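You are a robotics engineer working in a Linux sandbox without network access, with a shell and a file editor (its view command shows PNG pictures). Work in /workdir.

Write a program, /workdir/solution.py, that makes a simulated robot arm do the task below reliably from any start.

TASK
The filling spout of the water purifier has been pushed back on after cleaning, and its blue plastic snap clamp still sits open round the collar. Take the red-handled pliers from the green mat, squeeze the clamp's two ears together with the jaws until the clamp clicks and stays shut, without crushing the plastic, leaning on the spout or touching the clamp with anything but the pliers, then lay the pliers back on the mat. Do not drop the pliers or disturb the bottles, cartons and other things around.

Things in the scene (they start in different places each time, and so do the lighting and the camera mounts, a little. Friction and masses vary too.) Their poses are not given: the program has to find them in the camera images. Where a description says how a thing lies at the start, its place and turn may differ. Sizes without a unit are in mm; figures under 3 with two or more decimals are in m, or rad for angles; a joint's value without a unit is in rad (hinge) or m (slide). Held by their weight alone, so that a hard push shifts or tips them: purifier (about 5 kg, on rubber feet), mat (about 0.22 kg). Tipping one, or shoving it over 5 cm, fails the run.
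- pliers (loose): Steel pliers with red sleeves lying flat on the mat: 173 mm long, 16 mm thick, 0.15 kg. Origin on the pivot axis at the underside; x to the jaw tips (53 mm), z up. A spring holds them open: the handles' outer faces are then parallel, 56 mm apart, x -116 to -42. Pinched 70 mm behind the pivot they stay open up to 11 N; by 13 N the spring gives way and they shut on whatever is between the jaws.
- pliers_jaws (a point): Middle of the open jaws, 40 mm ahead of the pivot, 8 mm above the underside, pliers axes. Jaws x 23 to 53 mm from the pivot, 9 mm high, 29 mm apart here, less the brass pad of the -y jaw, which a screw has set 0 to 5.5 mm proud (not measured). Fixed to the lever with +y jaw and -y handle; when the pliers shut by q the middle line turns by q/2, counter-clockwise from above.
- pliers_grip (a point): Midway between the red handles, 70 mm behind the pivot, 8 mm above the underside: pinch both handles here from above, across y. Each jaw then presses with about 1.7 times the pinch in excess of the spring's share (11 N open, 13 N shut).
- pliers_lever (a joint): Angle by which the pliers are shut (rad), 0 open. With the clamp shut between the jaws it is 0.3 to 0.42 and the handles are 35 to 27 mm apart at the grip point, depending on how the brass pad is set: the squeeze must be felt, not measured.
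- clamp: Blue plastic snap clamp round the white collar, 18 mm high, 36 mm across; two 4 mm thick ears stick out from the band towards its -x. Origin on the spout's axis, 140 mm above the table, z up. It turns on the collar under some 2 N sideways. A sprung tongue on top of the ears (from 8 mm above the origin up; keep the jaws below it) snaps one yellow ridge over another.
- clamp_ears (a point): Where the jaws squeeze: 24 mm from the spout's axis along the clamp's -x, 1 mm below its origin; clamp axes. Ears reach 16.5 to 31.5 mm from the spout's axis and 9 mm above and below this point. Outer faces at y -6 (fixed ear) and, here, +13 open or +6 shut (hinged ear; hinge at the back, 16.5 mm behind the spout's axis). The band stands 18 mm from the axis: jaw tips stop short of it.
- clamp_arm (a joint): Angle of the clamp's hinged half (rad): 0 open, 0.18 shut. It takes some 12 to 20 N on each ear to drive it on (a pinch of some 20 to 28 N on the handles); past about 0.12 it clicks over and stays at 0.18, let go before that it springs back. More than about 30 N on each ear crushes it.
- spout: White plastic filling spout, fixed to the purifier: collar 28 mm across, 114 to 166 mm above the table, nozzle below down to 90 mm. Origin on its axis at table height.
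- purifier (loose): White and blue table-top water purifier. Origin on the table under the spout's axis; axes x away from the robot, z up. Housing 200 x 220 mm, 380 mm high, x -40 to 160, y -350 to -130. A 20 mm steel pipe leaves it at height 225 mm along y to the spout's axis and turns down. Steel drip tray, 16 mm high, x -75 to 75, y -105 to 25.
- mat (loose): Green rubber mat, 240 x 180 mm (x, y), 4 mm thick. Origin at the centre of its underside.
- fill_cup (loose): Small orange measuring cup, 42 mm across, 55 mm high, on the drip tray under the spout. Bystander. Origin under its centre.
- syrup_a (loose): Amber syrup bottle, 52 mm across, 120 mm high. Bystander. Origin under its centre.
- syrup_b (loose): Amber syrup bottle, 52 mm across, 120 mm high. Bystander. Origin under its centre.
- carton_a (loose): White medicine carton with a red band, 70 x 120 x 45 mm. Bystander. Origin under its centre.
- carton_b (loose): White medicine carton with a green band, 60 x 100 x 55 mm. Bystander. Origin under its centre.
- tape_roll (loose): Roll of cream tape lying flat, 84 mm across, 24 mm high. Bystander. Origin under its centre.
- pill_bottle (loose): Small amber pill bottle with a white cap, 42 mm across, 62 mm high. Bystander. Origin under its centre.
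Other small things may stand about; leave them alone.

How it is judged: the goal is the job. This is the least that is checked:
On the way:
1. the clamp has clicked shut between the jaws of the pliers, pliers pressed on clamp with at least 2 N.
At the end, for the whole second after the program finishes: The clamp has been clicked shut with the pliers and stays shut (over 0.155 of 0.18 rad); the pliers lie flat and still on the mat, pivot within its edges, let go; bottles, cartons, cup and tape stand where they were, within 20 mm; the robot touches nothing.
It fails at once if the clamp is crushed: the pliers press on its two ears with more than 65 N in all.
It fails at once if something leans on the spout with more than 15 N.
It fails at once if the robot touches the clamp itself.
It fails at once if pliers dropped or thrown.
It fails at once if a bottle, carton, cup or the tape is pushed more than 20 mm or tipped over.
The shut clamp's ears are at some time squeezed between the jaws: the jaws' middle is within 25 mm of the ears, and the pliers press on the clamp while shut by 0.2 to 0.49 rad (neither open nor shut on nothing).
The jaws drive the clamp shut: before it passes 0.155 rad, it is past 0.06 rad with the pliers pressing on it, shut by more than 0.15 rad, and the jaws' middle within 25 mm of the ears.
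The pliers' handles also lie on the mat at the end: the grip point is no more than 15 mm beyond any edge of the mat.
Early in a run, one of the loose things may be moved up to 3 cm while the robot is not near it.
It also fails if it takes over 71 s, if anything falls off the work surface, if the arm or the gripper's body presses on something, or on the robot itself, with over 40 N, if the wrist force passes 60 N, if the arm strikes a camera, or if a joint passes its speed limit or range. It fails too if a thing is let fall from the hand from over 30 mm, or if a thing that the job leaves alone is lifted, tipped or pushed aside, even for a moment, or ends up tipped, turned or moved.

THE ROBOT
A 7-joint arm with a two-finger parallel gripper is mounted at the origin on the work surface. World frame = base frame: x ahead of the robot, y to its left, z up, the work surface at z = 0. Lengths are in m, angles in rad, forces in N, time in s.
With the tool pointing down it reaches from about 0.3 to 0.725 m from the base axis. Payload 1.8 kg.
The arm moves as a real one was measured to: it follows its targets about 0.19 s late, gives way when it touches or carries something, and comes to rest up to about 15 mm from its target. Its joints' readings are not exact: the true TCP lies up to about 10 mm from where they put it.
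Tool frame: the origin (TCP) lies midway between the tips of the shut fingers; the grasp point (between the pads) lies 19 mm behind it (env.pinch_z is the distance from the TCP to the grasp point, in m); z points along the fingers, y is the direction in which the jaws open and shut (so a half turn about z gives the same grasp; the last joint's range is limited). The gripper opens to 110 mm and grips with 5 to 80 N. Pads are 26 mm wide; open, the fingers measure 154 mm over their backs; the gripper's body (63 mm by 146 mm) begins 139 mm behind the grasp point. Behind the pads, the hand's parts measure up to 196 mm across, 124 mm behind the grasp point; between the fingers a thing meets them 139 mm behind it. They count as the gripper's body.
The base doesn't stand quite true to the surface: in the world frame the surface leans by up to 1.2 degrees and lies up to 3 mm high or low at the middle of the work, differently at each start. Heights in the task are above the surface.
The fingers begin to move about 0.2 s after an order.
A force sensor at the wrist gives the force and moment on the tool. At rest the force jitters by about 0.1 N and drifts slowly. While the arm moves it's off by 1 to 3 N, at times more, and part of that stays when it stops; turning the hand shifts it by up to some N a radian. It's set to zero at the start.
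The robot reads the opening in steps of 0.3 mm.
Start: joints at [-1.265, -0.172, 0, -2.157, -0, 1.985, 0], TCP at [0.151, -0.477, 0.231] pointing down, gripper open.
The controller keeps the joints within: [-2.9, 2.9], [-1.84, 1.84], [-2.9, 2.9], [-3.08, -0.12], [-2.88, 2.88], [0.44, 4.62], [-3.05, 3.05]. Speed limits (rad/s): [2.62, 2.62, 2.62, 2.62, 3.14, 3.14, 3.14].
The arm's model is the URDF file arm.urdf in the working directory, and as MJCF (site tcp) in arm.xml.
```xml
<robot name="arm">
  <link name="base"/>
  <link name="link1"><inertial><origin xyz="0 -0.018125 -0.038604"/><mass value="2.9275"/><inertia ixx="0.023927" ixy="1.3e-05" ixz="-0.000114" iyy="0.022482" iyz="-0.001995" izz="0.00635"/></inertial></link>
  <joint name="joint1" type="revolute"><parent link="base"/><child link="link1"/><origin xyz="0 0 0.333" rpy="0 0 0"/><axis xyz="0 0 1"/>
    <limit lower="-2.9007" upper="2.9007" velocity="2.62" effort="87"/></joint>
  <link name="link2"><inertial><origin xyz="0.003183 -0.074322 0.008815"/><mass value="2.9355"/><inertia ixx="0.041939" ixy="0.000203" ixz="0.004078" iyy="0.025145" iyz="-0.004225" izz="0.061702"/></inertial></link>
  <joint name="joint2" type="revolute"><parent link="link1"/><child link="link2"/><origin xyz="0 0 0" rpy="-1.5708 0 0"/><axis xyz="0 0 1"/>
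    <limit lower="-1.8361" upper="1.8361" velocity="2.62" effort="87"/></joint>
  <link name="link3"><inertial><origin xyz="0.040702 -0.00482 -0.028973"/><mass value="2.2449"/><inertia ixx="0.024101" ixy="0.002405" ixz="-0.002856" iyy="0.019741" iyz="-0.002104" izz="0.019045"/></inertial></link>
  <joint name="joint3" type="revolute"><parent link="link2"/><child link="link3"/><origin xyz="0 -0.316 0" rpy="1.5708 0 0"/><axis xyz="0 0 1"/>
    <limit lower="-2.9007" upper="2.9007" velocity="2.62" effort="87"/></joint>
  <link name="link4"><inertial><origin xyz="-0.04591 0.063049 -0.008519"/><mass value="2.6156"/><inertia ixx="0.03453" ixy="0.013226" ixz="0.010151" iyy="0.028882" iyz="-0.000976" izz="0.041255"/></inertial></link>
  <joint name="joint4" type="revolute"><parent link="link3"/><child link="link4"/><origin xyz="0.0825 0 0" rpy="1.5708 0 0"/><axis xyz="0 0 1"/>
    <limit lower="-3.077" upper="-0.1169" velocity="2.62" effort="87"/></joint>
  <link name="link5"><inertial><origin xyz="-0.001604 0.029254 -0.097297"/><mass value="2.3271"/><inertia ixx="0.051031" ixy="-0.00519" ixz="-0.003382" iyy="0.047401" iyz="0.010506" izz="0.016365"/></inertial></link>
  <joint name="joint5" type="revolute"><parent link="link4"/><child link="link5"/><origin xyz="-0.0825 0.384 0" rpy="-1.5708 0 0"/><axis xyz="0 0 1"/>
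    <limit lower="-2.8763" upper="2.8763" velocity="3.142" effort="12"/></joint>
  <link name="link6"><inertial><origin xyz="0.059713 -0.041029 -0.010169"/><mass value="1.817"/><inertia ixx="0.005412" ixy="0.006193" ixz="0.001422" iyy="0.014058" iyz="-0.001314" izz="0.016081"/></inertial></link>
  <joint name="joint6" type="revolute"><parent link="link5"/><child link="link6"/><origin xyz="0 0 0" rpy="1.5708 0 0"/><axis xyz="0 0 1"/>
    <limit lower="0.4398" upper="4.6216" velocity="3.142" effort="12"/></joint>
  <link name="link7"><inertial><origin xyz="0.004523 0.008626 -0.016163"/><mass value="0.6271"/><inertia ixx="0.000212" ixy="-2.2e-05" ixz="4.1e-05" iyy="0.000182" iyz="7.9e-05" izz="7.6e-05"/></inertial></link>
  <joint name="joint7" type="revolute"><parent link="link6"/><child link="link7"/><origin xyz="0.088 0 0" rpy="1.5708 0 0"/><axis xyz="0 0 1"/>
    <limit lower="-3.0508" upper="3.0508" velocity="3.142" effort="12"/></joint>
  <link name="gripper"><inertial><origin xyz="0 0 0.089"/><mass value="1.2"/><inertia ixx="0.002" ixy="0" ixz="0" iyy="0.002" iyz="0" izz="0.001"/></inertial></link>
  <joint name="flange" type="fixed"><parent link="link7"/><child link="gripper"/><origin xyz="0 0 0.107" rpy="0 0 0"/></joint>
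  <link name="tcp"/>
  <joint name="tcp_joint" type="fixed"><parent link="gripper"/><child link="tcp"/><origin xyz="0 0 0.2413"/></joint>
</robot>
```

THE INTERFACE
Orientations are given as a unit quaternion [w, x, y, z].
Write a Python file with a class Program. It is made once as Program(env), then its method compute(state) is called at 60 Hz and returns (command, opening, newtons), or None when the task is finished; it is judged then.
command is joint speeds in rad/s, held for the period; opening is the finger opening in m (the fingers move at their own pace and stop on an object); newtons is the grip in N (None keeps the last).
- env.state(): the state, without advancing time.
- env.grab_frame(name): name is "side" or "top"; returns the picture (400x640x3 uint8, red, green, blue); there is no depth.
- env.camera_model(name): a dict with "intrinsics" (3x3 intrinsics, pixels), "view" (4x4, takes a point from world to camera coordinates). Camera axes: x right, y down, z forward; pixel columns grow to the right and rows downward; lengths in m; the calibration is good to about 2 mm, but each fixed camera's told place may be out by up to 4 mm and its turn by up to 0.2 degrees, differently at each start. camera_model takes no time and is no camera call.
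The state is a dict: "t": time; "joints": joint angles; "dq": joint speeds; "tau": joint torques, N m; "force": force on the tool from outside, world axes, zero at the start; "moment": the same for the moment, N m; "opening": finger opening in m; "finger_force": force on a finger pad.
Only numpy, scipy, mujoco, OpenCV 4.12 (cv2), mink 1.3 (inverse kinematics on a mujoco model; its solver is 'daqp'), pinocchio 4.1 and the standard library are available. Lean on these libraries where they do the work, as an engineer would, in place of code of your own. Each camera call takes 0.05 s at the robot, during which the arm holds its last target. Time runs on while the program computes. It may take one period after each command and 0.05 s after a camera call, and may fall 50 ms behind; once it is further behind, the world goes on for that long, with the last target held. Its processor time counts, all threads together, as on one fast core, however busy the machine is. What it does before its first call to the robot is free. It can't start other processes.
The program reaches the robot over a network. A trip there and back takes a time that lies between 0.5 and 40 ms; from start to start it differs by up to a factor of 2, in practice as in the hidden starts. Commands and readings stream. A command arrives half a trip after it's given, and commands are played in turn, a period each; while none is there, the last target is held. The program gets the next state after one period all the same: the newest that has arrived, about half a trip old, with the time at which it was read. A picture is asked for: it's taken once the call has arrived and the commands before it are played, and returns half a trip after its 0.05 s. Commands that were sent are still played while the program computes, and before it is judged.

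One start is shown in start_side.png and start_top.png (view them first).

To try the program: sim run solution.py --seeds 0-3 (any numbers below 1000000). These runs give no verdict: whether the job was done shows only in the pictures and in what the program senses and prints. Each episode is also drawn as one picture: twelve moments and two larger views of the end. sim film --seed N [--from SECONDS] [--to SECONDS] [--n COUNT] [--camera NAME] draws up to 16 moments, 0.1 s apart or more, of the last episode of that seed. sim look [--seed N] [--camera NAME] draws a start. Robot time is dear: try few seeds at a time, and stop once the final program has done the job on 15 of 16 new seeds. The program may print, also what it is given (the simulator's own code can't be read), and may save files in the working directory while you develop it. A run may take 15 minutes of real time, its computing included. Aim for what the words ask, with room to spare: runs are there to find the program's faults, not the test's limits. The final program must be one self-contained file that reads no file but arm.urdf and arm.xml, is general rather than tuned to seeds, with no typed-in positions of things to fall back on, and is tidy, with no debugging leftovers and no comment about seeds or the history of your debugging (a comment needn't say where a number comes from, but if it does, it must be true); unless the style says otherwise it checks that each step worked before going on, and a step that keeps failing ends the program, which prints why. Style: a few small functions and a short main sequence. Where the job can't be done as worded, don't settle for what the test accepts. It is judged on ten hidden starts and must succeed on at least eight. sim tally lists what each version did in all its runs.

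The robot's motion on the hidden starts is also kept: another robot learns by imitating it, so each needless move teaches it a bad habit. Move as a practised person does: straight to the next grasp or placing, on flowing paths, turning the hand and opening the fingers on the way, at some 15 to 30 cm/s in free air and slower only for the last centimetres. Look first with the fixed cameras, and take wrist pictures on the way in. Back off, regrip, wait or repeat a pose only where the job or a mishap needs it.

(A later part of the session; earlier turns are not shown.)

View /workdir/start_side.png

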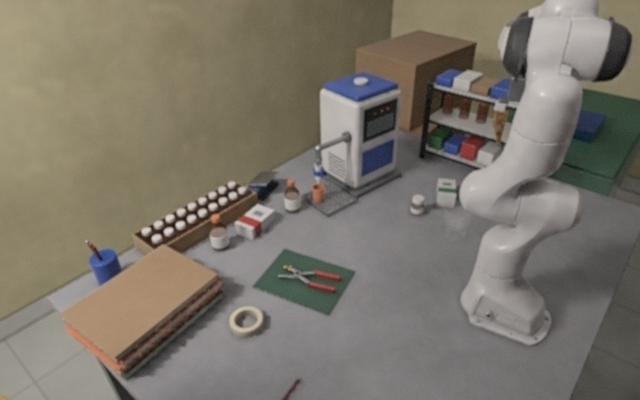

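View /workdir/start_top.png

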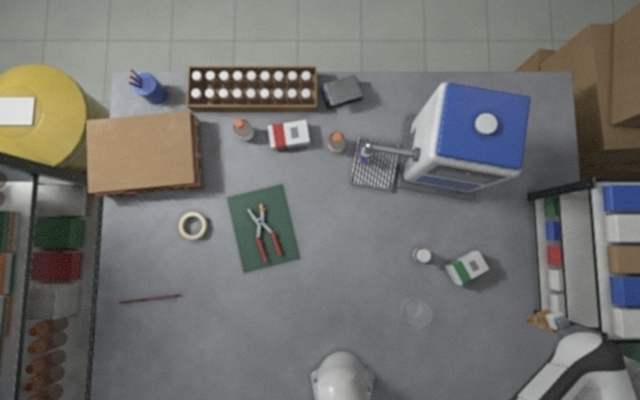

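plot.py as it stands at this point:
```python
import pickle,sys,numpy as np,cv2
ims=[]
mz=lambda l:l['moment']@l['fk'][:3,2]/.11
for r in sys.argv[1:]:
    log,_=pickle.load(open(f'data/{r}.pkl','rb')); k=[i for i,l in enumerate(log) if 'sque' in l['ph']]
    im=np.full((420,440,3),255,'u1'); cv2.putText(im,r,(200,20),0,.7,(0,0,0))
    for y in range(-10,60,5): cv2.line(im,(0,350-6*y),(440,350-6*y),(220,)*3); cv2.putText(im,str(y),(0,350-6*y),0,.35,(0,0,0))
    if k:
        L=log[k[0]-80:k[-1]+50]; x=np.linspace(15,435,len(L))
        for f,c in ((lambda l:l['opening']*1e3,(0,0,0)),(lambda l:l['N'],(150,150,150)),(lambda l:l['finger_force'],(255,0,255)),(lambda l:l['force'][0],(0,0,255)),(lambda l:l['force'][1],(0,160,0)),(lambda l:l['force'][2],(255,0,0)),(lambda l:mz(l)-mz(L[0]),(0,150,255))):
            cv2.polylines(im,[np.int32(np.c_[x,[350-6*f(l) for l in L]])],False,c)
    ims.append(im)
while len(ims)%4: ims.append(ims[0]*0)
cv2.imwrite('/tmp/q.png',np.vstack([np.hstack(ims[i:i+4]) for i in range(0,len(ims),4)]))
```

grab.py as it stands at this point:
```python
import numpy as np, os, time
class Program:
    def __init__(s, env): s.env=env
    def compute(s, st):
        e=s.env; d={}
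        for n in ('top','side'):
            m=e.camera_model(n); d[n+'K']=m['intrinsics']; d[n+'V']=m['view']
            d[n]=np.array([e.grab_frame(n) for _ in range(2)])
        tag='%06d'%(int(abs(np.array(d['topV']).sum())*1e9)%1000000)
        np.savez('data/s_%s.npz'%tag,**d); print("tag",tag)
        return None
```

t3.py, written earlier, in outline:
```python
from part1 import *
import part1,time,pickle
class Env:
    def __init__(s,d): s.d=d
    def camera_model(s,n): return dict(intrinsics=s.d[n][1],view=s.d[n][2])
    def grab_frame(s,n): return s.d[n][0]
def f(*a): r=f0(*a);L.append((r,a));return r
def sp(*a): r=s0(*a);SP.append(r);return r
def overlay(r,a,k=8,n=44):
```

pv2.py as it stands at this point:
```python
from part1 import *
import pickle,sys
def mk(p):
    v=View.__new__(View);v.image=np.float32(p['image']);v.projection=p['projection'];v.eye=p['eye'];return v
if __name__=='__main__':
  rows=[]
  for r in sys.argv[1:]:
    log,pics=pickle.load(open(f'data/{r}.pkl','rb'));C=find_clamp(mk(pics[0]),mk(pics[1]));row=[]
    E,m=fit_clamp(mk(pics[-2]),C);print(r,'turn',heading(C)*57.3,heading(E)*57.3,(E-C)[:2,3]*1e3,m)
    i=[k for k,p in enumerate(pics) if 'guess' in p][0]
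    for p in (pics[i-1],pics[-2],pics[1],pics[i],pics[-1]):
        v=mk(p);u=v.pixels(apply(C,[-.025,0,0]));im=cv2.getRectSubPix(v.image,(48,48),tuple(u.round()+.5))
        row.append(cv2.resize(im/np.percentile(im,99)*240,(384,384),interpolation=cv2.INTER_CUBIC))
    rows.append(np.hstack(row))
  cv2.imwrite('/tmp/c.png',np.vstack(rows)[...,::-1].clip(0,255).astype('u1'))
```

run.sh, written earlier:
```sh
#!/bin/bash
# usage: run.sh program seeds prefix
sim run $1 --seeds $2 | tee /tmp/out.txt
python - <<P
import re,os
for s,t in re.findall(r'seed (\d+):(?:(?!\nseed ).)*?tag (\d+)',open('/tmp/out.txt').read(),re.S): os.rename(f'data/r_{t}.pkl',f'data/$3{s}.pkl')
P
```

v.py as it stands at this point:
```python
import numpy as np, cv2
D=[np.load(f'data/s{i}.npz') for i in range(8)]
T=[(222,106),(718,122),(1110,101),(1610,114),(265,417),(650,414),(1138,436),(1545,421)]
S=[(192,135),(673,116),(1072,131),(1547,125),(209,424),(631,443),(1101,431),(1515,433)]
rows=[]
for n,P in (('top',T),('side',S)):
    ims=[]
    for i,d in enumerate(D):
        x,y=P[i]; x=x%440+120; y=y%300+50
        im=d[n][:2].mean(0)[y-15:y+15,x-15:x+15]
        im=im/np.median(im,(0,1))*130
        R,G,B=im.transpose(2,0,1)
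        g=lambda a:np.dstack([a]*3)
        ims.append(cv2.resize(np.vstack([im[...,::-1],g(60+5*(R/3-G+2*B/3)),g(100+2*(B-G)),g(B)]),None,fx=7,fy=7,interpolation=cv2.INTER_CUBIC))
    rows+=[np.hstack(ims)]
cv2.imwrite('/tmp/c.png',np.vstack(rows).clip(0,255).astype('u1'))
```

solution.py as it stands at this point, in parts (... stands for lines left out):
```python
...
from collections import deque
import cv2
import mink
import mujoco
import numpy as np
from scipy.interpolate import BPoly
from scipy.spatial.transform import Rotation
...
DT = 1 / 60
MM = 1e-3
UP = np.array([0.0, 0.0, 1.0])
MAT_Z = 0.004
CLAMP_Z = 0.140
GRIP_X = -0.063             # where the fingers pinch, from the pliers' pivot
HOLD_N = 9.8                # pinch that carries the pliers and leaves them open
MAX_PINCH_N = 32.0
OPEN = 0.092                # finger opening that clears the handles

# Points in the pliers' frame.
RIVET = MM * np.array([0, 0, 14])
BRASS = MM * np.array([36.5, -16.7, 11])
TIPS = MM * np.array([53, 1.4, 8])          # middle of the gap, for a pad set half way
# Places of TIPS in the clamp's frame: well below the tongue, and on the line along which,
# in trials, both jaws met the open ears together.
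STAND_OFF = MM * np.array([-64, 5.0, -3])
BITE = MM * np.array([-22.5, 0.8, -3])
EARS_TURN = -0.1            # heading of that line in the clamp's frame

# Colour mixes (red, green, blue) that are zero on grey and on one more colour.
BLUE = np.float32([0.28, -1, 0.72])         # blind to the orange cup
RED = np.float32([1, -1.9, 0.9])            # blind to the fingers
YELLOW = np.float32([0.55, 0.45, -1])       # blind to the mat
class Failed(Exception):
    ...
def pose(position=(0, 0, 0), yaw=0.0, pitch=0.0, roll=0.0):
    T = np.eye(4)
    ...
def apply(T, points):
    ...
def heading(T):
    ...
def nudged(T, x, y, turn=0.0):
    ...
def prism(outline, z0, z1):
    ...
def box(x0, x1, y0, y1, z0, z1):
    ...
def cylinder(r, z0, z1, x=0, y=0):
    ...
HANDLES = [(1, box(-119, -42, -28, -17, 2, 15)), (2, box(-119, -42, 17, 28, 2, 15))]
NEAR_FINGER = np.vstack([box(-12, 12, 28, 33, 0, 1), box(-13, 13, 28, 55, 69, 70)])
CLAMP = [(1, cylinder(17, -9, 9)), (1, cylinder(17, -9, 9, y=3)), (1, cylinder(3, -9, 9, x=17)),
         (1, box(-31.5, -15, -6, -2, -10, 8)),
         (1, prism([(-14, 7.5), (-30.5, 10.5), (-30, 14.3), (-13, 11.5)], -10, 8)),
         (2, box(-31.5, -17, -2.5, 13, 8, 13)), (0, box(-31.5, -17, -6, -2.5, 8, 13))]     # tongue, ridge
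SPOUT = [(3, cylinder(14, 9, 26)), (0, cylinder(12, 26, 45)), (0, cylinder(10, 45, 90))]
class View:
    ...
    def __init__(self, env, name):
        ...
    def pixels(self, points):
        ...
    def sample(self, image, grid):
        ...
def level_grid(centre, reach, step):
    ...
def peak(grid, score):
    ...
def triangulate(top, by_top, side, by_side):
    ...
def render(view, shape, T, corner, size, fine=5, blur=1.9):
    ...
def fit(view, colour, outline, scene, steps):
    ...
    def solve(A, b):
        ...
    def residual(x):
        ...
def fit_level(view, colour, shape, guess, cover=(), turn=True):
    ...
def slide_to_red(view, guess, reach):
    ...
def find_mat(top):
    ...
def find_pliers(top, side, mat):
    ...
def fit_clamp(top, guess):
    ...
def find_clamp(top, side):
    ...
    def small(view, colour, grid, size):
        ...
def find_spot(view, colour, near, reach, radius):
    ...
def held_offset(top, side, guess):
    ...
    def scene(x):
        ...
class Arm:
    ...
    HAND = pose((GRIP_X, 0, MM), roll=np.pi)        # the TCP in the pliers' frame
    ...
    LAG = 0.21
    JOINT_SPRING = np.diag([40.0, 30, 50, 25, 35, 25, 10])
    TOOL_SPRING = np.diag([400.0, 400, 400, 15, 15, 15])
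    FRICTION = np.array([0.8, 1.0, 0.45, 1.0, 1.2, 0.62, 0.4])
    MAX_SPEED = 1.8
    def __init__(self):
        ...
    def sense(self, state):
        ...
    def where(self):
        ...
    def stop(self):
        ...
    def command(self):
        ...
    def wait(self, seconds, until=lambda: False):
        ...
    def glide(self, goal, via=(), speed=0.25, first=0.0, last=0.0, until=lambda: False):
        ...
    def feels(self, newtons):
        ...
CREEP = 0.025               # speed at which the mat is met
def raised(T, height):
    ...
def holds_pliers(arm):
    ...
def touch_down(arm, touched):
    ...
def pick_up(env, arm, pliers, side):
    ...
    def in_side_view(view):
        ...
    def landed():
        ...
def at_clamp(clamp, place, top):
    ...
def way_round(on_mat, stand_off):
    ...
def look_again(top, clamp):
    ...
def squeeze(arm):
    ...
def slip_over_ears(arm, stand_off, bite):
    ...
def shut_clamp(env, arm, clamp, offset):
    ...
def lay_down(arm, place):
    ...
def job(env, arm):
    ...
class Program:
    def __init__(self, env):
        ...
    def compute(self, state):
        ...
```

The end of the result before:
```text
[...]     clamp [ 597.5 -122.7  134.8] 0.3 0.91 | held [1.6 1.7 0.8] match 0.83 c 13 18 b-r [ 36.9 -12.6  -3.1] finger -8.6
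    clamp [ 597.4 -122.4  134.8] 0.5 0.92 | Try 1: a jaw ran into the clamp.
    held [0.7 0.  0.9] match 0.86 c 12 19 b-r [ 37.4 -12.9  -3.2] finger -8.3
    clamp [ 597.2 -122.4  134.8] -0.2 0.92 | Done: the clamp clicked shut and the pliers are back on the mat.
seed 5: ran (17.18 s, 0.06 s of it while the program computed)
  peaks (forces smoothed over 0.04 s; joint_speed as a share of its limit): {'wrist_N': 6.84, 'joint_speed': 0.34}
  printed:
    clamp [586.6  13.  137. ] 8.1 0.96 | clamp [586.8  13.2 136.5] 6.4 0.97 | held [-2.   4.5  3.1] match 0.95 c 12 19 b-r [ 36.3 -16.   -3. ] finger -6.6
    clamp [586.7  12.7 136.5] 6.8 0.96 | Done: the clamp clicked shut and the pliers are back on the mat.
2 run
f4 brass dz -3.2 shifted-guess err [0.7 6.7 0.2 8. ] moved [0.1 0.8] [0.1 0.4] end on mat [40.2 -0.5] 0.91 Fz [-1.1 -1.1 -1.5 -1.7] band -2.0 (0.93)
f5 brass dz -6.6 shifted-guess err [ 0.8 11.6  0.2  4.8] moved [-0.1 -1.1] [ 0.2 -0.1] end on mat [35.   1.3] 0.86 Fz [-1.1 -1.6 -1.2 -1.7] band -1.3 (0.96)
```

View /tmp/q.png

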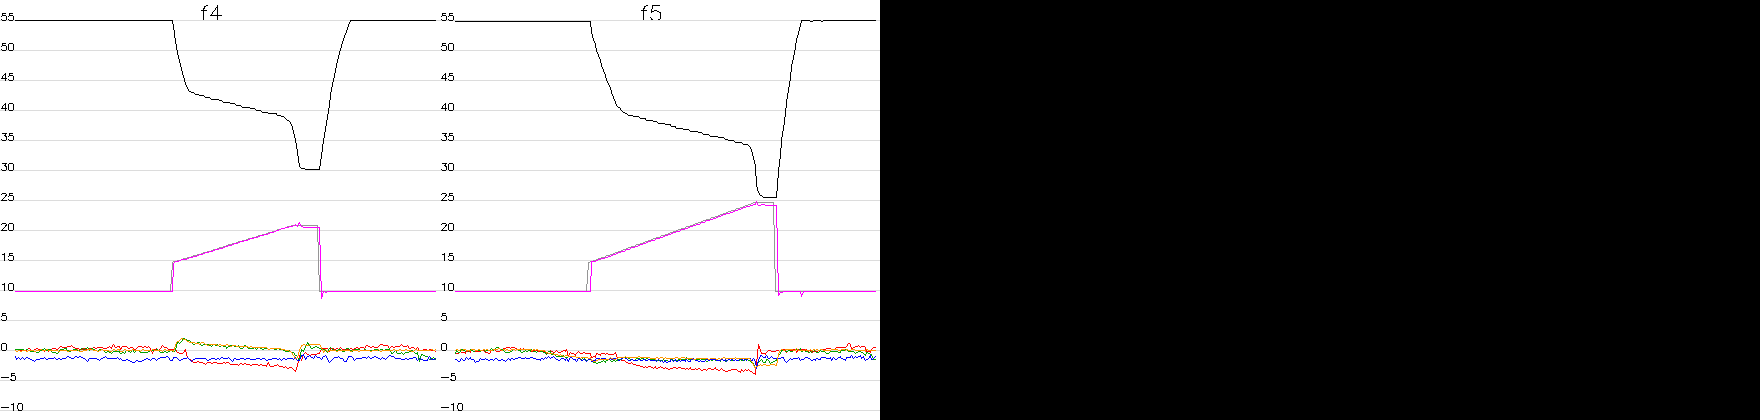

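```bash
cd /workdir; sed -i 's/\[-22.5, 0.8, -3\]/[-22.5, 0.8, -2]/; s/\[-64, 5.0, -3\]/[-64, 5.0, -2]/' solution.py; cat solution.py hook.py > dev.py; ./run.sh dev.py 100-107 g | grep -v -e drawn -e tag -e printed; E=$(for i in $(seq 100 107); do echo g$i; done); python plot.py $E; OMP_NUM_THREADS=1 python chk.py $E; sed -n '1,45p;/- the job/,$p' solution.py
```

View /tmp/q.png

View /tmp/c.png

```text
seed 100: ran (16.77 s, 0.11 s of it while the program computed)
  peaks (forces smoothed over 0.04 s; joint_speed as a share of its limit): {'wrist_N': 6.37, 'joint_speed': 0.28}
    clamp [647.2 -68.5 138. ] -6.8 0.98 | clamp [649.1 -68.6 130.2] -9.6 0.96 | held [ 2.  -3.6  4.7] match 0.98 c 12 15 b-r [ 37.6 -14.1  -3.2] finger -9.1
    clamp [648.6 -69.6 130.2] -6.1 0.98 | Done: the clamp clicked shut and the pliers are back on the mat.
seed 101: ran (19.77 s)
  peaks (forces smoothed over 0.04 s; joint_speed as a share of its limit): {'wrist_N': 6.81, 'joint_speed': 0.35}
    clamp [ 576.1 -145.   138. ] 15.2 0.98 | clamp [ 575.  -143.9  144.7] 14.9 0.98 | held [-0.9  6.1  1.9] match 0.86 c 10 22 b-r [ 35.6 -17.6  -2.9] finger -1.6
    clamp [ 575.  -144.7  144.7] 18.6 0.98 | Done: the clamp clicked shut and the pliers are back on the mat.
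seed 102: ran (19.17 s, 0.12 s of it while the program computed)
  peaks (forces smoothed over 0.04 s; joint_speed as a share of its limit): {'wrist_N': 6.39, 'joint_speed': 0.33}
    clamp [440.5  65.2 138. ] -3.6 0.90 | clamp [440.   65.5 141.6] -4.6 0.82 | held [-1.1  4.3 -0.3] match 0.93 c 12 21 b-r [ 36.9 -17.7  -3. ] finger -0.7
    clamp [440.1  65.3 141.6] -4.6 0.91 | Done: the clamp clicked shut and the pliers are back on the mat.
seed 103: ran (18.65 s, 0.06 s of it while the program computed)
  peaks (forces smoothed over 0.04 s; joint_speed as a share of its limit): {'wrist_N': 6.95, 'joint_speed': 0.32}
    clamp [592.7 -53.1 138. ] 10.7 0.97 | clamp [593.  -53.3 135.6] 12.1 0.97 | held [-2.3  7.2 -1.3] match 0.93 c 14 27 b-r [ 35.2 -18.4  -2.8] finger -1.1
    clamp [593.  -53.3 135.6] 11.2 0.97 | Done: the clamp clicked shut and the pliers are back on the mat.
seed 104: ran (17.42 s)
  peaks (forces smoothed over 0.04 s; joint_speed as a share of its limit): {'wrist_N': 8.63, 'joint_speed': 0.32}
    clamp [ 596.6 -125.5  138. ] 0.2 0.98 | clamp [ 596.8 -125.7  135.8] -0.1 0.98 | held [0.7 3.8 1.9] match 0.95 c 14 17 b-r [ 35.8 -16.9  -2.9] finger -6.8
    clamp [ 596.8 -126.   135.8] 0.2 0.98 | Done: the clamp clicked shut and the pliers are back on the mat.
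seed 105: ran (19.14 s, 0.12 s of it while the program computed)
  peaks (forces smoothed over 0.04 s; joint_speed as a share of its limit): {'wrist_N': 7.19, 'joint_speed': 0.32}
    clamp [ 625.7 -108.1  138. ] 2.5 0.98 | clamp [ 624.8 -107.4  141.9] 2.1 0.98 | held [-1.2  9.5 -0.7] match 0.96 c 12 14 b-r [ 37.2 -13.2  -3.1] finger 1.4
    clamp [ 625.  -107.2  141.9] 2.2 0.98 | Done: the clamp clicked shut and the pliers are back on the mat.
seed 106: ran (19.39 s, 0.06 s of it while the program computed)
  peaks (forces smoothed over 0.04 s; joint_speed as a share of its limit): {'wrist_N': 6.61, 'joint_speed': 0.3}
    clamp [ 609.3 -193.3  138. ] -17.4 0.98 | clamp [ 608.9 -192.9  140.1] -17.7 0.97 | held [ 0.5 -0.3  7. ] match 0.93 c 12 19 b-r [ 38.3 -15.1  -3.5] finger -12.0
    clamp [ 609.  -192.6  140.1] -18.1 0.97 | Done: the clamp clicked shut and the pliers are back on the mat.
seed 107: ran (19.87 s, 0.07 s of it while the program computed)
  peaks (forces smoothed over 0.04 s; joint_speed as a share of its limit): {'wrist_N': 6.49, 'joint_speed': 0.34}
    clamp [500.7 -98.1 138. ] 12.4 0.97 | clamp [501.  -98.4 134.2] 12.4 0.97 | held [-1.4  5.3  8.7] match 0.98 c 9 24 b-r [ 36.9 -14.3  -3. ] finger -0.2
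    clamp [500.7 -98.7 134.2] 13.3 0.97 | Done: the clamp clicked shut and the pliers are back on the mat.
8 run
g100 brass dz nan shifted-guess err [0.4 5.7 0.1 2.1] moved [-0.  -0.5] [0.  0.1] end on mat [40.1 -3.4] 0.94 Fz [-1.1 -1.5 -1.2 -1.7] band -0.7 (0.95)
g101 brass dz 1.0 shifted-guess err [0.8 5.3 0.2 2.1] moved [0.7 0.9] [-0.1  0.2] end on mat [33.1 -6.3] 0.93 Fz [-1.1 -1.5 -1.3 -1.7] band -2.0 (0.97)
g102 brass dz nan shifted-guess err [0.3 5.1 0.4 9.5] moved [-0.1  0.1] [ 0.1 -0. ] end on mat [28.3 -2.6] 0.91 Fz [-1.4 -1.1 -1.4 -1.7] band -1.9 (0.90)
g103 brass dz 0.8 shifted-guess err [0.7 8.  0.1 2.8] moved [ 0.1 -0.1] [-0.2 -0. ] end on mat [30.7  2.4] 0.91 Fz [-1.4 -1.5 -1.2 -2.2] band -1.1 (0.97)
g104 brass dz nan shifted-guess err [0.3 5.1 0.1 1.8] moved [ 0.2 -0.1] [-0.1 -0.1] end on mat [36.2  1.5] 0.93 Fz [-0.6 -1.4 -1.3 -1.7] band -1.9 (0.96)
g105 brass dz -3.0 shifted-guess err [0.6 4.8 0.1 2.4] moved [-0.  -0.1] [ 0.1 -0. ] end on mat [21.9 -3.9] 0.93 Fz [-1.5 -1.6 -1.4 -2. ] band -1.9 (0.97)
g106 brass dz nan shifted-guess err [0.3 8.1 0.1 2.7] moved [-0.2 -0.1] [0.  0.1] end on mat [40.5 -4.1] 0.85 Fz [-1.2 -1.2 -1.2 -2. ] band -2.0 (0.97)
g107 brass dz -3.8 shifted-guess err [1.3 5.5 0.1 3. ] moved [-0.3 -0.5] [-0.1 -0.4] end on mat [37.1 -2.3] 0.93 Fz [-1.  -1.3 -1.7 -1.8] band -2.1 (0.97)
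"""Shut the purifier's snap clamp with the pliers, then lay the pliers back on the mat.

The pliers and the clamp are found by fitting simple shapes to both fixed cameras' pictures.
Just short of the clamp the held pliers are measured in the same cameras, so that the errors
of the cameras and of the joint readings cancel. The pinch then rises until the click is felt.
Poses are 4x4 matrices. Motions are generators that yield once per control period.
"""
from collections import deque

import cv2
import mink
import mujoco
import numpy as np
from scipy.interpolate import BPoly
from scipy.spatial.transform import Rotation

cv2.setNumThreads(1)

DT = 1 / 60
MM = 1e-3
UP = np.array([0.0, 0.0, 1.0])
MAT_Z = 0.004
CLAMP_Z = 0.140
GRIP_X = -0.063             # where the fingers pinch, from the pliers' pivot
HOLD_N = 9.8                # pinch that carries the pliers and leaves them open
MAX_PINCH_N = 32.0
OPEN = 0.092                # finger opening that clears the handles

# Points in the pliers' frame.
RIVET = MM * np.array([0, 0, 14])
BRASS = MM * np.array([36.5, -16.7, 11])
TIPS = MM * np.array([53, 1.4, 8])          # middle of the gap, for a pad set half way
# Places of TIPS in the clamp's frame: well below the tongue, and on the line along which,
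# in trials, both jaws met the open ears together.
STAND_OFF = MM * np.array([-64, 5.0, -2])
BITE = MM * np.array([-22.5, 0.8, -2])
EARS_TURN = -0.1            # heading of that line in the clamp's frame

# Colour mixes (red, green, blue) that are zero on grey and on one more colour.
BLUE = np.float32([0.28, -1, 0.72])         # blind to the orange cup
RED = np.float32([1, -1.9, 0.9])            # blind to the fingers
YELLOW = np.float32([0.55, 0.45, -1])       # blind to the mat


class Failed(Exception):
# ---------------------------------------------------------------- the job

CREEP = 0.025               # speed at which the mat is met


def raised(T, height):
    return pose(height * UP) @ T


def holds_pliers(arm):
    return abs(arm.state["opening"] - 0.055) < 0.004


def touch_down(arm, touched):
    if not (yield from arm.glide(raised(arm.target, -0.045), speed=CREEP, first=CREEP, until=touched)):
        raise Failed("the mat was not felt")


def pick_up(env, arm, pliers, side):
    """Grip the pliers where they lie. Returns how much higher the cameras see them than the arm feels them."""
    def in_side_view(view):
        return fit_level(view, RED, HANDLES, slide_to_red(view, pliers, 0.045))

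    def landed():
        return arm.state["finger_force"] > 0.3

    before = in_side_view(side)[0]
    via = [pliers[:3, 3] + 0.24 * UP]
    for attempt in range(3):
        passing = 0.0 if attempt else 0.14
        yield from arm.glide(raised(pliers, 0.11), via, speed=0.3, last=passing)
        now, match = in_side_view(View(env, "side"))      # they may have been moved meanwhile
        if match > 0.7:
            pliers = nudged(pliers, *(now - before)[:2, 3], heading(np.linalg.inv(before) @ now))
            before = now
        via = [arm.target[:3, 3] - 0.02 * UP, pliers[:3, 3] + 0.08 * UP, pliers[:3, 3] + 0.06 * UP]
        if not (yield from arm.glide(raised(pliers, 0.016), via, 0.14, passing, CREEP, landed)):
            pressed = arm.feels(5)
            yield from touch_down(arm, lambda: landed() or pressed())
        arm.target = raised(arm.target, MM)
        arm.opening = 0.0
        yield from arm.wait(1.5, lambda: arm.state["finger_force"] > 0.9 * HOLD_N and arm.state["opening"] < 0.06)
        yield from arm.wait(0.05)
        if holds_pliers(arm):
            return (pliers - arm.where())[2, 3] * UP
        print("The fingers missed the handles.")
        arm.opening, via = OPEN, ()
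        yield from arm.wait(0.4)
    raise Failed("the pliers could not be gripped")


def at_clamp(clamp, place, top):
    """Pliers pose with the tips at place. The hand leans back to let the top camera see the jaws."""
    level = pose(apply(clamp, STAND_OFF), heading(clamp) + EARS_TURN) @ pose(-TIPS)
    eye = apply(np.linalg.inv(level), top.eye)
    lean = np.clip(np.arctan2(-eye[0], eye[2]) + 0.09, 0, 0.28)
    return pose(apply(clamp, place), heading(level), -lean) @ pose(-TIPS)


def way_round(on_mat, stand_off):
    """Bezier points from the mat up and round the spout to behind the stand-off."""
    level = pose(stand_off[:3, 3], heading(stand_off))
    x, y, _ = apply(np.linalg.inv(level), on_mat[:3, 3])
    return apply(level, [(x, y, -0.03), (min(x, -0.01 - 0.4 * x), y, 0.01), (-0.04, 0, 0)])


def look_again(top, clamp):
    """The clamp's pose now, or the known one if the arm hides it."""
    found, match = fit_clamp(top, clamp)
    return found if match > 0.85 else clamp


def squeeze(arm):
    """Raise the pinch until the handles, stalled on the ears, jump. Returns whether they did."""
    arm.soft = True
    jammed = arm.feels(6)
    openings = deque(maxlen=10)
    stalled = clicked = False
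    arm.pinch = 14.5
    while arm.pinch < MAX_PINCH_N and not clicked and not jammed():
        arm.pinch += 6 * DT
        yield
        openings.append(arm.state["opening"])
        closing = openings[0] - openings[-1]
        stalled = stalled or (openings[-1] < 0.047 and closing < 1.2 * MM)
        clicked = stalled and closing > 3.5 * MM
    yield from arm.wait(0.2 * clicked)
    arm.pinch = HOLD_N
    yield from arm.wait(1.0, lambda: arm.state["opening"] > 0.050)
    arm.stop()
    arm.soft = False
    return clicked


def slip_over_ears(arm, stand_off, bite):
    """Line up and advance the open jaws. Returns whether they got there without running into an ear."""
    via = [stand_off[:3, 3] + share * (bite - stand_off)[:3, 3] for share in (0.1, 0.3, 0.6)]
    blocked = arm.feels(3.5)
    if not (yield from arm.glide(bite, via, speed=0.05, until=blocked)):
        yield from arm.wait(0.25, blocked)
    return (apply(bite, TIPS) - apply(arm.where(), TIPS)) @ bite[:3, 0] < 3.5 * MM


def shut_clamp(env, arm, clamp, offset):
    """Carry the pliers to the clamp and squeeze it. Returns None, or what went wrong last.

    offset is the place where the cameras see the pliers less the place where the joints put them.
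    """
    top = View(env, "top")
    clamp = look_again(top, clamp)
    stand_off = pose(-offset) @ at_clamp(clamp, STAND_OFF, top)
    yield from arm.glide(stand_off, way_round(arm.target, stand_off))
    for attempt, aside in enumerate((0, -2 * MM, 2 * MM)):
        if attempt:
            yield from arm.glide(stand_off, speed=0.07)
        yield from arm.wait(0.3)
        if not holds_pliers(arm):
            return "the pliers have slipped in the fingers"
        top, side = View(env, "top"), View(env, "side")
        arm.sense(env.state())
        seen = held_offset(top, side, pose(offset) @ arm.where())
        if seen is None:
            trouble = "the jaws are not to be seen"
            stand_off = stand_off @ pose((-0.01, 0, 0), pitch=-0.04)
        else:
            offset = offset + seen
            clamp = look_again(top, clamp)
            stand_off, bite = (pose(-offset) @ at_clamp(clamp, place + (0, aside, 0), top)
                               for place in (STAND_OFF, BITE))
            if not (yield from slip_over_ears(arm, stand_off, bite)):
                trouble = "a jaw ran into the clamp"
            elif not (yield from squeeze(arm)):
                trouble = "the clamp did not click"
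            else:
                return None
        print(f"Try {attempt + 1}: {trouble}.")
    return trouble


def lay_down(arm, place):
    """Draw the jaws straight off the ears, carry the pliers to place and let go."""
    clear = pose(pose(yaw=heading(arm.target))[:3, 0] * -0.03) @ arm.target
    yield from arm.glide(clear, speed=0.08, last=0.08)
    yield from arm.glide(raised(place, 0.012), way_round(place, clear)[::-1], first=0.08, last=CREEP)
    pressed = arm.feels(3.5)
    yield from touch_down(arm, lambda: pressed() and arm.where()[2, 3] < place[2, 3] + 0.008)
    arm.opening = 0.08
    yield from arm.wait(1.5, lambda: arm.state["opening"] > 0.066)
    if arm.state["opening"] < 0.06:
        raise Failed("the fingers did not let go")
    yield from arm.glide(raised(arm.target, 0.07))


def job(env, arm):
    top, side = View(env, "top"), View(env, "side")
    mat = find_mat(top)
    pliers, clamp = find_pliers(top, side, mat), find_clamp(top, side)
    offset = yield from pick_up(env, arm, pliers, side)
    place = mat @ pose((0.033, 0, arm.where()[2, 3] - MAT_Z))     # centred on the mat, at its felt height
    trouble = yield from shut_clamp(env, arm, clamp, offset)
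    yield from lay_down(arm, place)
    if trouble:
        raise Failed(trouble)
    side = View(env, "side")
    if fit_level(side, RED, HANDLES, slide_to_red(side, pose(offset) @ place, 0.024))[1] < 0.6:
        raise Failed("the pliers are not to be seen where they were laid")
    print("Done: the clamp clicked shut and the pliers are back on the mat.")


class Program:
    def __init__(self, env):
        self.arm = Arm()
        self.steps = job(env, self.arm)

    def compute(self, state):
        self.arm.sense(state)
        try:
            next(self.steps)
        except StopIteration:
            return None
        except Failed as why:
            print(f"Stopped: {why}.")
            return None
        return self.arm.command()
```

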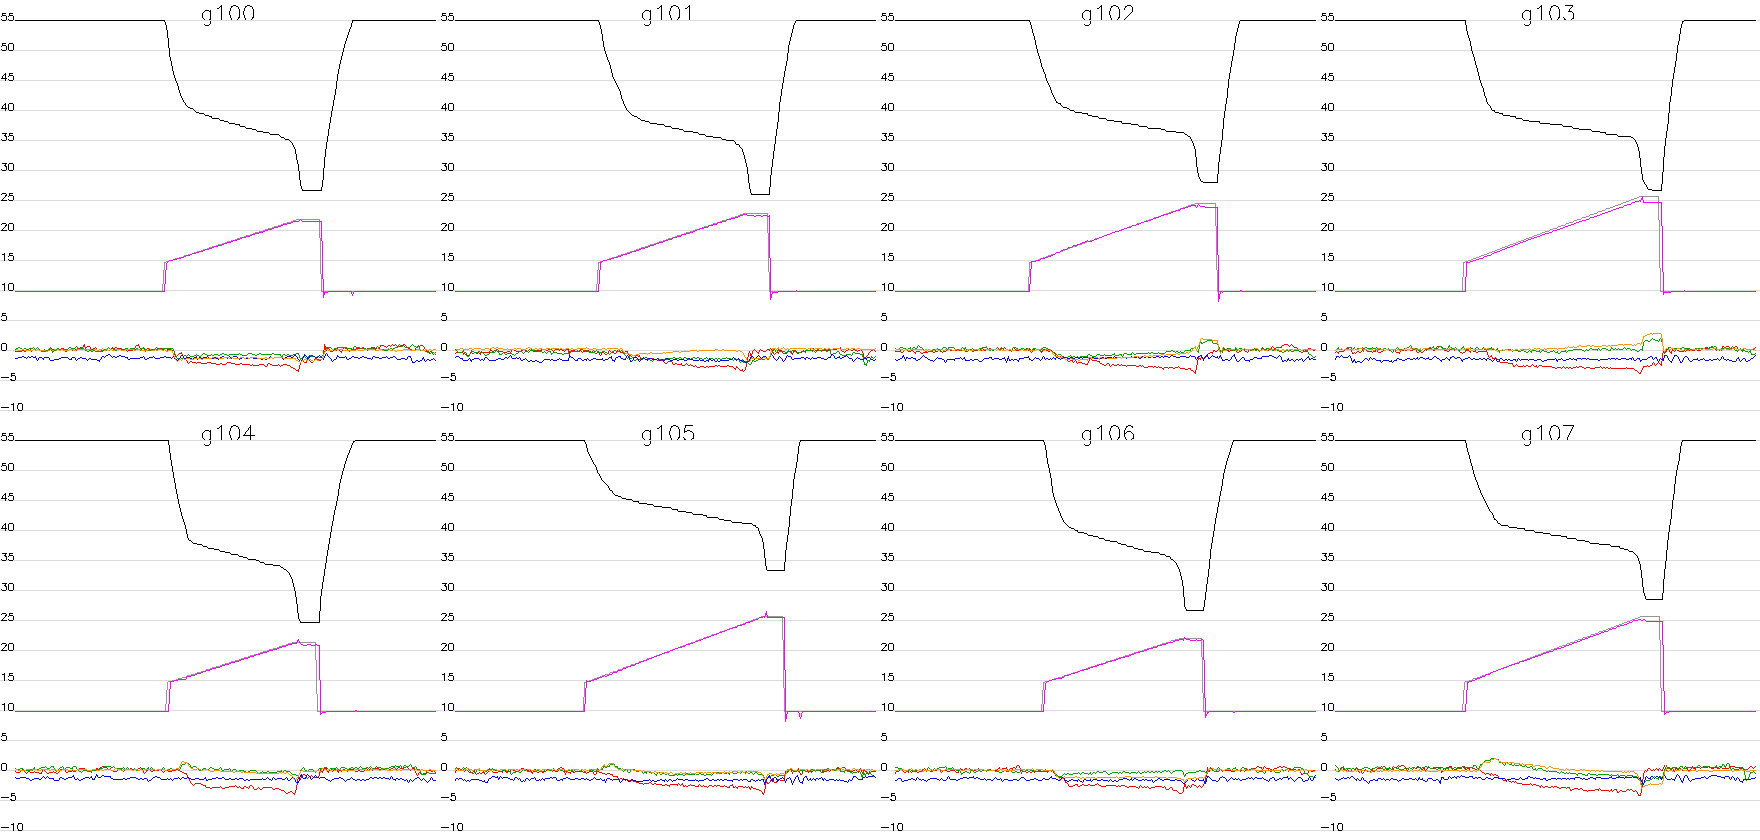

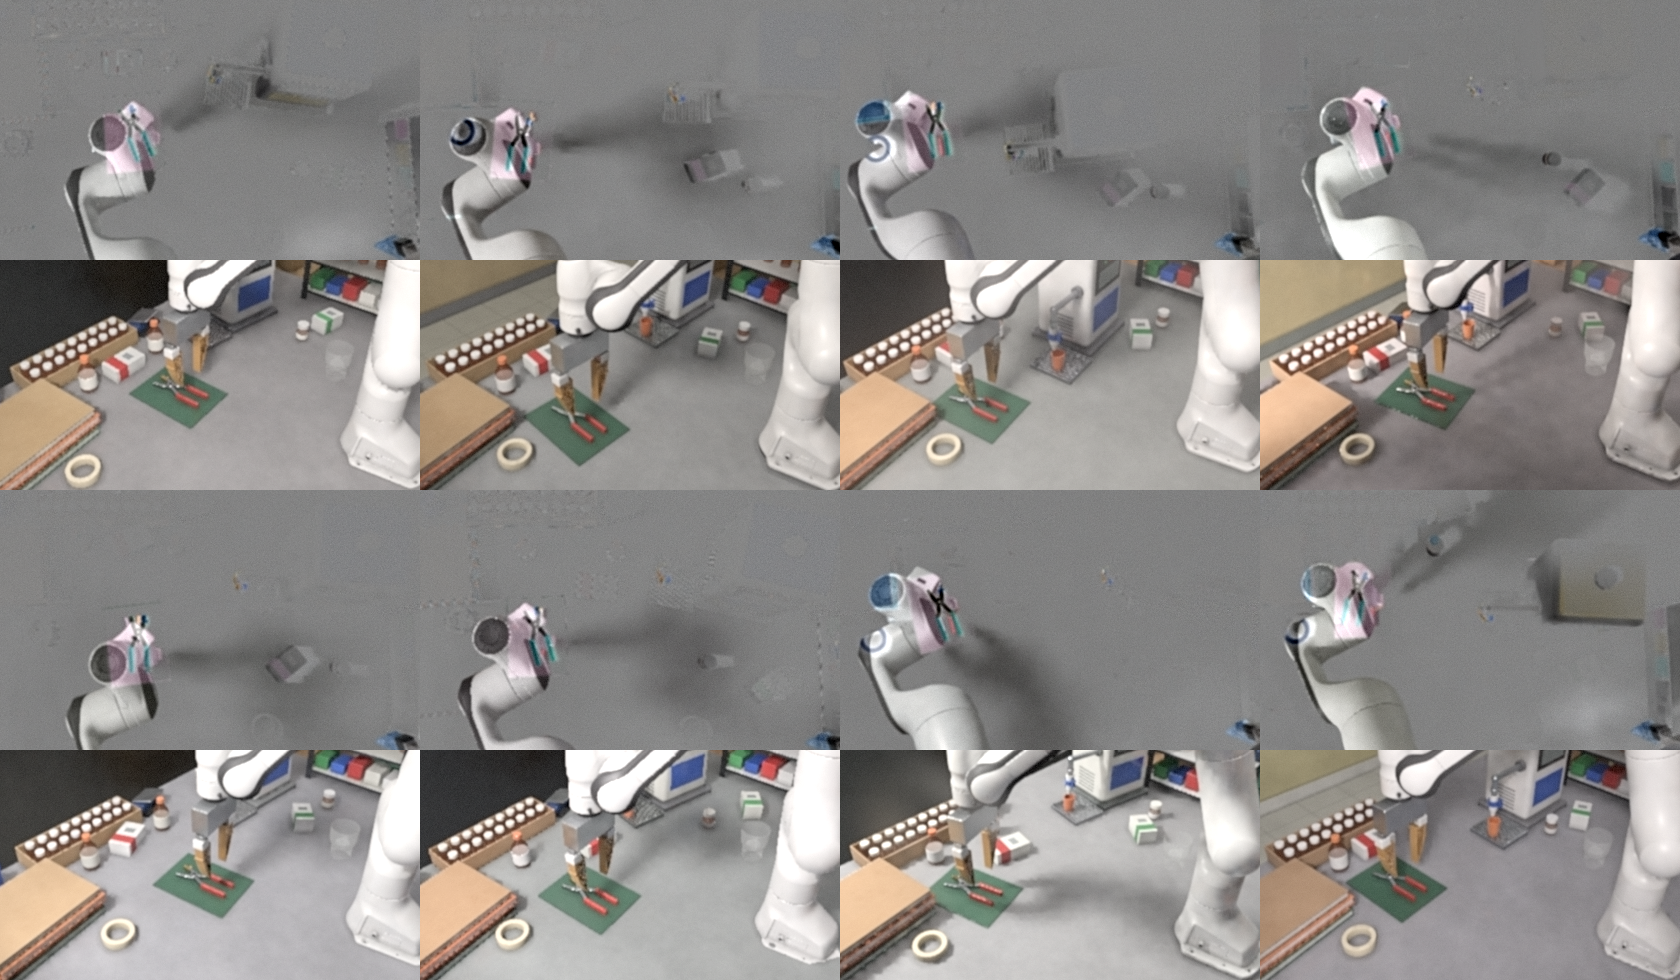

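```bash
cd /workdir; sed -i 's/range(2)/range(1)/' grab.py; sim run grab.py --seeds 24-63 > /tmp/out.txt; python - <<'P'
import re,os
for s,t in re.findall(r'seed (\d+):(?:(?!\nseed ).)*?tag (\d+)',open('/tmp/out.txt').read(),re.S): os.rename(f'data/s_{t}.npz',f'data/s{s}.npz')
P
cat > lay.py <<'E'
from solution import *
import solution,pickle
from t3 import Env
from pv2 import mk
L=[];f0=solution.fit
def f(*a): r=f0(*a);L.append(r[1]);return r
solution.fit=f
def pyaw(top,C):
    g=level_grid(C[:3,3]+(0.06,-.24,.245),.3,.002);b=np.uint8(top.sample(top.image@BLUE,g)>14)
    o=max(cv2.findContours(b,0,1)[0],key=cv2.contourArea);return np.radians((cv2.minAreaRect(np.float32(g[o[:,0,1],o[:,0,0],:2]))[2]+45)%90-45)
out={};M=[]
for i in [*range(64),*range(100,108)]:
    if i<100: d=np.load(f'data/s{i}.npz');e=Env({n:(d[n][0],d[n+'K'],d[n+'V']) for n in('top','side')});top,side=View(e,'top'),View(e,'side')
    else: top,side=map(mk,pickle.load(open(f'data/g{i}.pkl','rb'))[1][:2])
    L.clear()
    try: P=find_pliers(top,side,find_mat(top));C=find_clamp(top,side)
    except Failed as w: print(i,'FAIL',w,L);continue
    out[i]=P,C,pyaw(top,C);M.append(list(L))
    if C[0,3]<.54 or min(L)<.87: print(i,P[:3,3]*1e3,round(heading(P)*57.3),C[:3,3]*1e3,round(heading(C)*57.3),round(out[i][2]*57.3),np.array(L)*100)
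A=np.array([[*P[:3,3]*1e3,heading(P)*57.3,*C[:3,3]*1e3,heading(C)*57.3,y*57.3,(heading(C)-y)*57.3,(P-C)[1,3]*1e3] for P,C,y in out.values()]);print(A.min(0),A.max(0),np.min(M,0)*100,sep='\n')
pickle.dump(out,open('data/lay.pkl','wb'))
log=pickle.load(open('data/g102.pkl','rb'))[0];print(np.min([l['joints'] for l in log],0).round(2).tolist())
E
OMP_NUM_THREADS=1 python lay.py
cat > clr.py <<'E'
from solution import *
import pickle
hand=MM*np.array([(GRIP_X*1e3+x,y,z) for z,a,b in [(0,13,50),(40,13,60),(80,15,70),(120,15,70),(143,31,90),(180,31,90),(210,31,73),(240,31,73)] for x in (-a,a) for y in np.linspace(-b,b,9)])
def gap(Q,C,y,pts=hand):
    p=apply(np.linalg.inv(pose((*C[:2,3],0),y))@Q,pts)
    return min(np.linalg.norm(np.maximum(np.maximum(np.array(a)-p,p-b),0),axis=1).min() for a,b in [((-.04,-.35,0),(.16,-.13,.39)),((-.012,-.13,.21),(.012,0,.237)),((-.014,-.014,0),(.014,.014,.237)),((-.032,-.02,.13),(.02,.022,.155))])
def path(A,B,via):
    X=BPoly(np.array([A[:3,3],*via,B[:3,3]])[:,None],[0,1])(np.linspace(0,1,70));s=np.r_[0,np.linalg.norm(np.diff(X,axis=0),axis=1).cumsum()];w=Rotation.from_matrix(B[:3,:3]@A[:3,:3].T).as_rotvec();o=[]
    for x,a in zip(X,s/s[-1]):
        Q=pose(x);Q[:3,:3]=Rotation.from_rotvec(w*a*a*(3-2*a)).as_matrix()@A[:3,:3];o.append(Q)
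    return o,s[-1]
LAY=pickle.load(open('data/lay.pkl','rb'));START=pose((.1706,-.54,.23),-1.265)
if __name__=='__main__':
  for i in (102,107):
    log=pickle.load(open(f'data/g{i}.pkl','rb'))[0]
    print(i,[(k,round(1e3*min(gap(l['fk'],*LAY[i][1:]) for l in log if l['ph'].startswith(k)))) for k in ('pick','shut','lay')])
  print(sorted((round(1e3*min(gap(Q,C,y) for Q in path(START,raised(P,.11),[P[:3,3]+.24*UP])[0])),i) for i,(P,C,y) in LAY.items())[:10])
E
python clr.py
```

```text
13 [539.5 105.1   1.9] 7 [ 510.9 -135.1  137.1] 13 12 [94.6 95.8 98.3 98.2 96.8]
28 [548.5 296.6   7.9] 14 [535.7  -1.7 144.3] 16 0 [94.  95.  95.6 95.6 98.5]
30 [518.8 185.    3.1] 16 [ 521.7 -111.2  143.9] 5 4 [92.7 95.6 95.9 96.2 97.8]
32 [464.1 135.5   7.9] -7 [519.3 -48.2 144.6] 19 9 [92.8 94.7 96.4 96.3 98. ]
43 [510.8 286.5   9.9] -13 [497.4 -61.1 147.9] 15 13 [91.8 92.2 96.  95.7 97.5]
46 [544.6 145.    0.4] 14 [ 511.2 -182.2  142.6] 18 13 [91.9 91.9 97.4 97.3 97.8]
50 [450.8 212.8   1.5] -3 [533.1 -16.7 132.8] 20 23 [94.6 94.1 96.6 96.6 97.7]
55 [584.9 306.3   6. ] 15 [507.2 -57.4 145.6] 11 7 [92.6 91.9 97.9 98.  97.6]
61 [469.8 349.8   1.2] -4 [688.8  -2.5 147.8] 20 -4 [93.3 94.6 86.5 88.1 93.5]
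62 [587.1 195.7   0.3] 12 [474.1  23.7 139.3] 16 22 [94.1 92.4 95.7 95.7 97.5]
102 [567.6 305.   10.8] 9 [462.7  62.9 143.6] -4 4 [92.8 94.7 90.6 90.2 97.1]
107 [615.6 294.7  -7.8] -9 [523.2 -94.5 136.2] 12 -3 [90.4 95.5 97.4 97.4 98.6]
[ 433.5   58.1   -8.3  -30.1  462.7 -200.3  127.7  -26.1  -18.4  -16.7  113.4]
[615.6 376.7  15.6 179.4 688.8  62.9 154.1  34.2  22.6  28.2 534.2]
[89.  89.  86.5 88.1 92.8]
[-1.26, -0.82, -0.0, -2.95, -0.02, 1.89, -0.0]
102 [('pick', 16), ('shut', 88), ('lay', 89)]
107 [('pick', 104), ('shut', 58), ('lay', 59)]
[(0, 62), (14, 102), (92, 13), (98, 55), (101, 59), (106, 107), (108, 28), (110, 51), (112, 15), (121, 32)]
```

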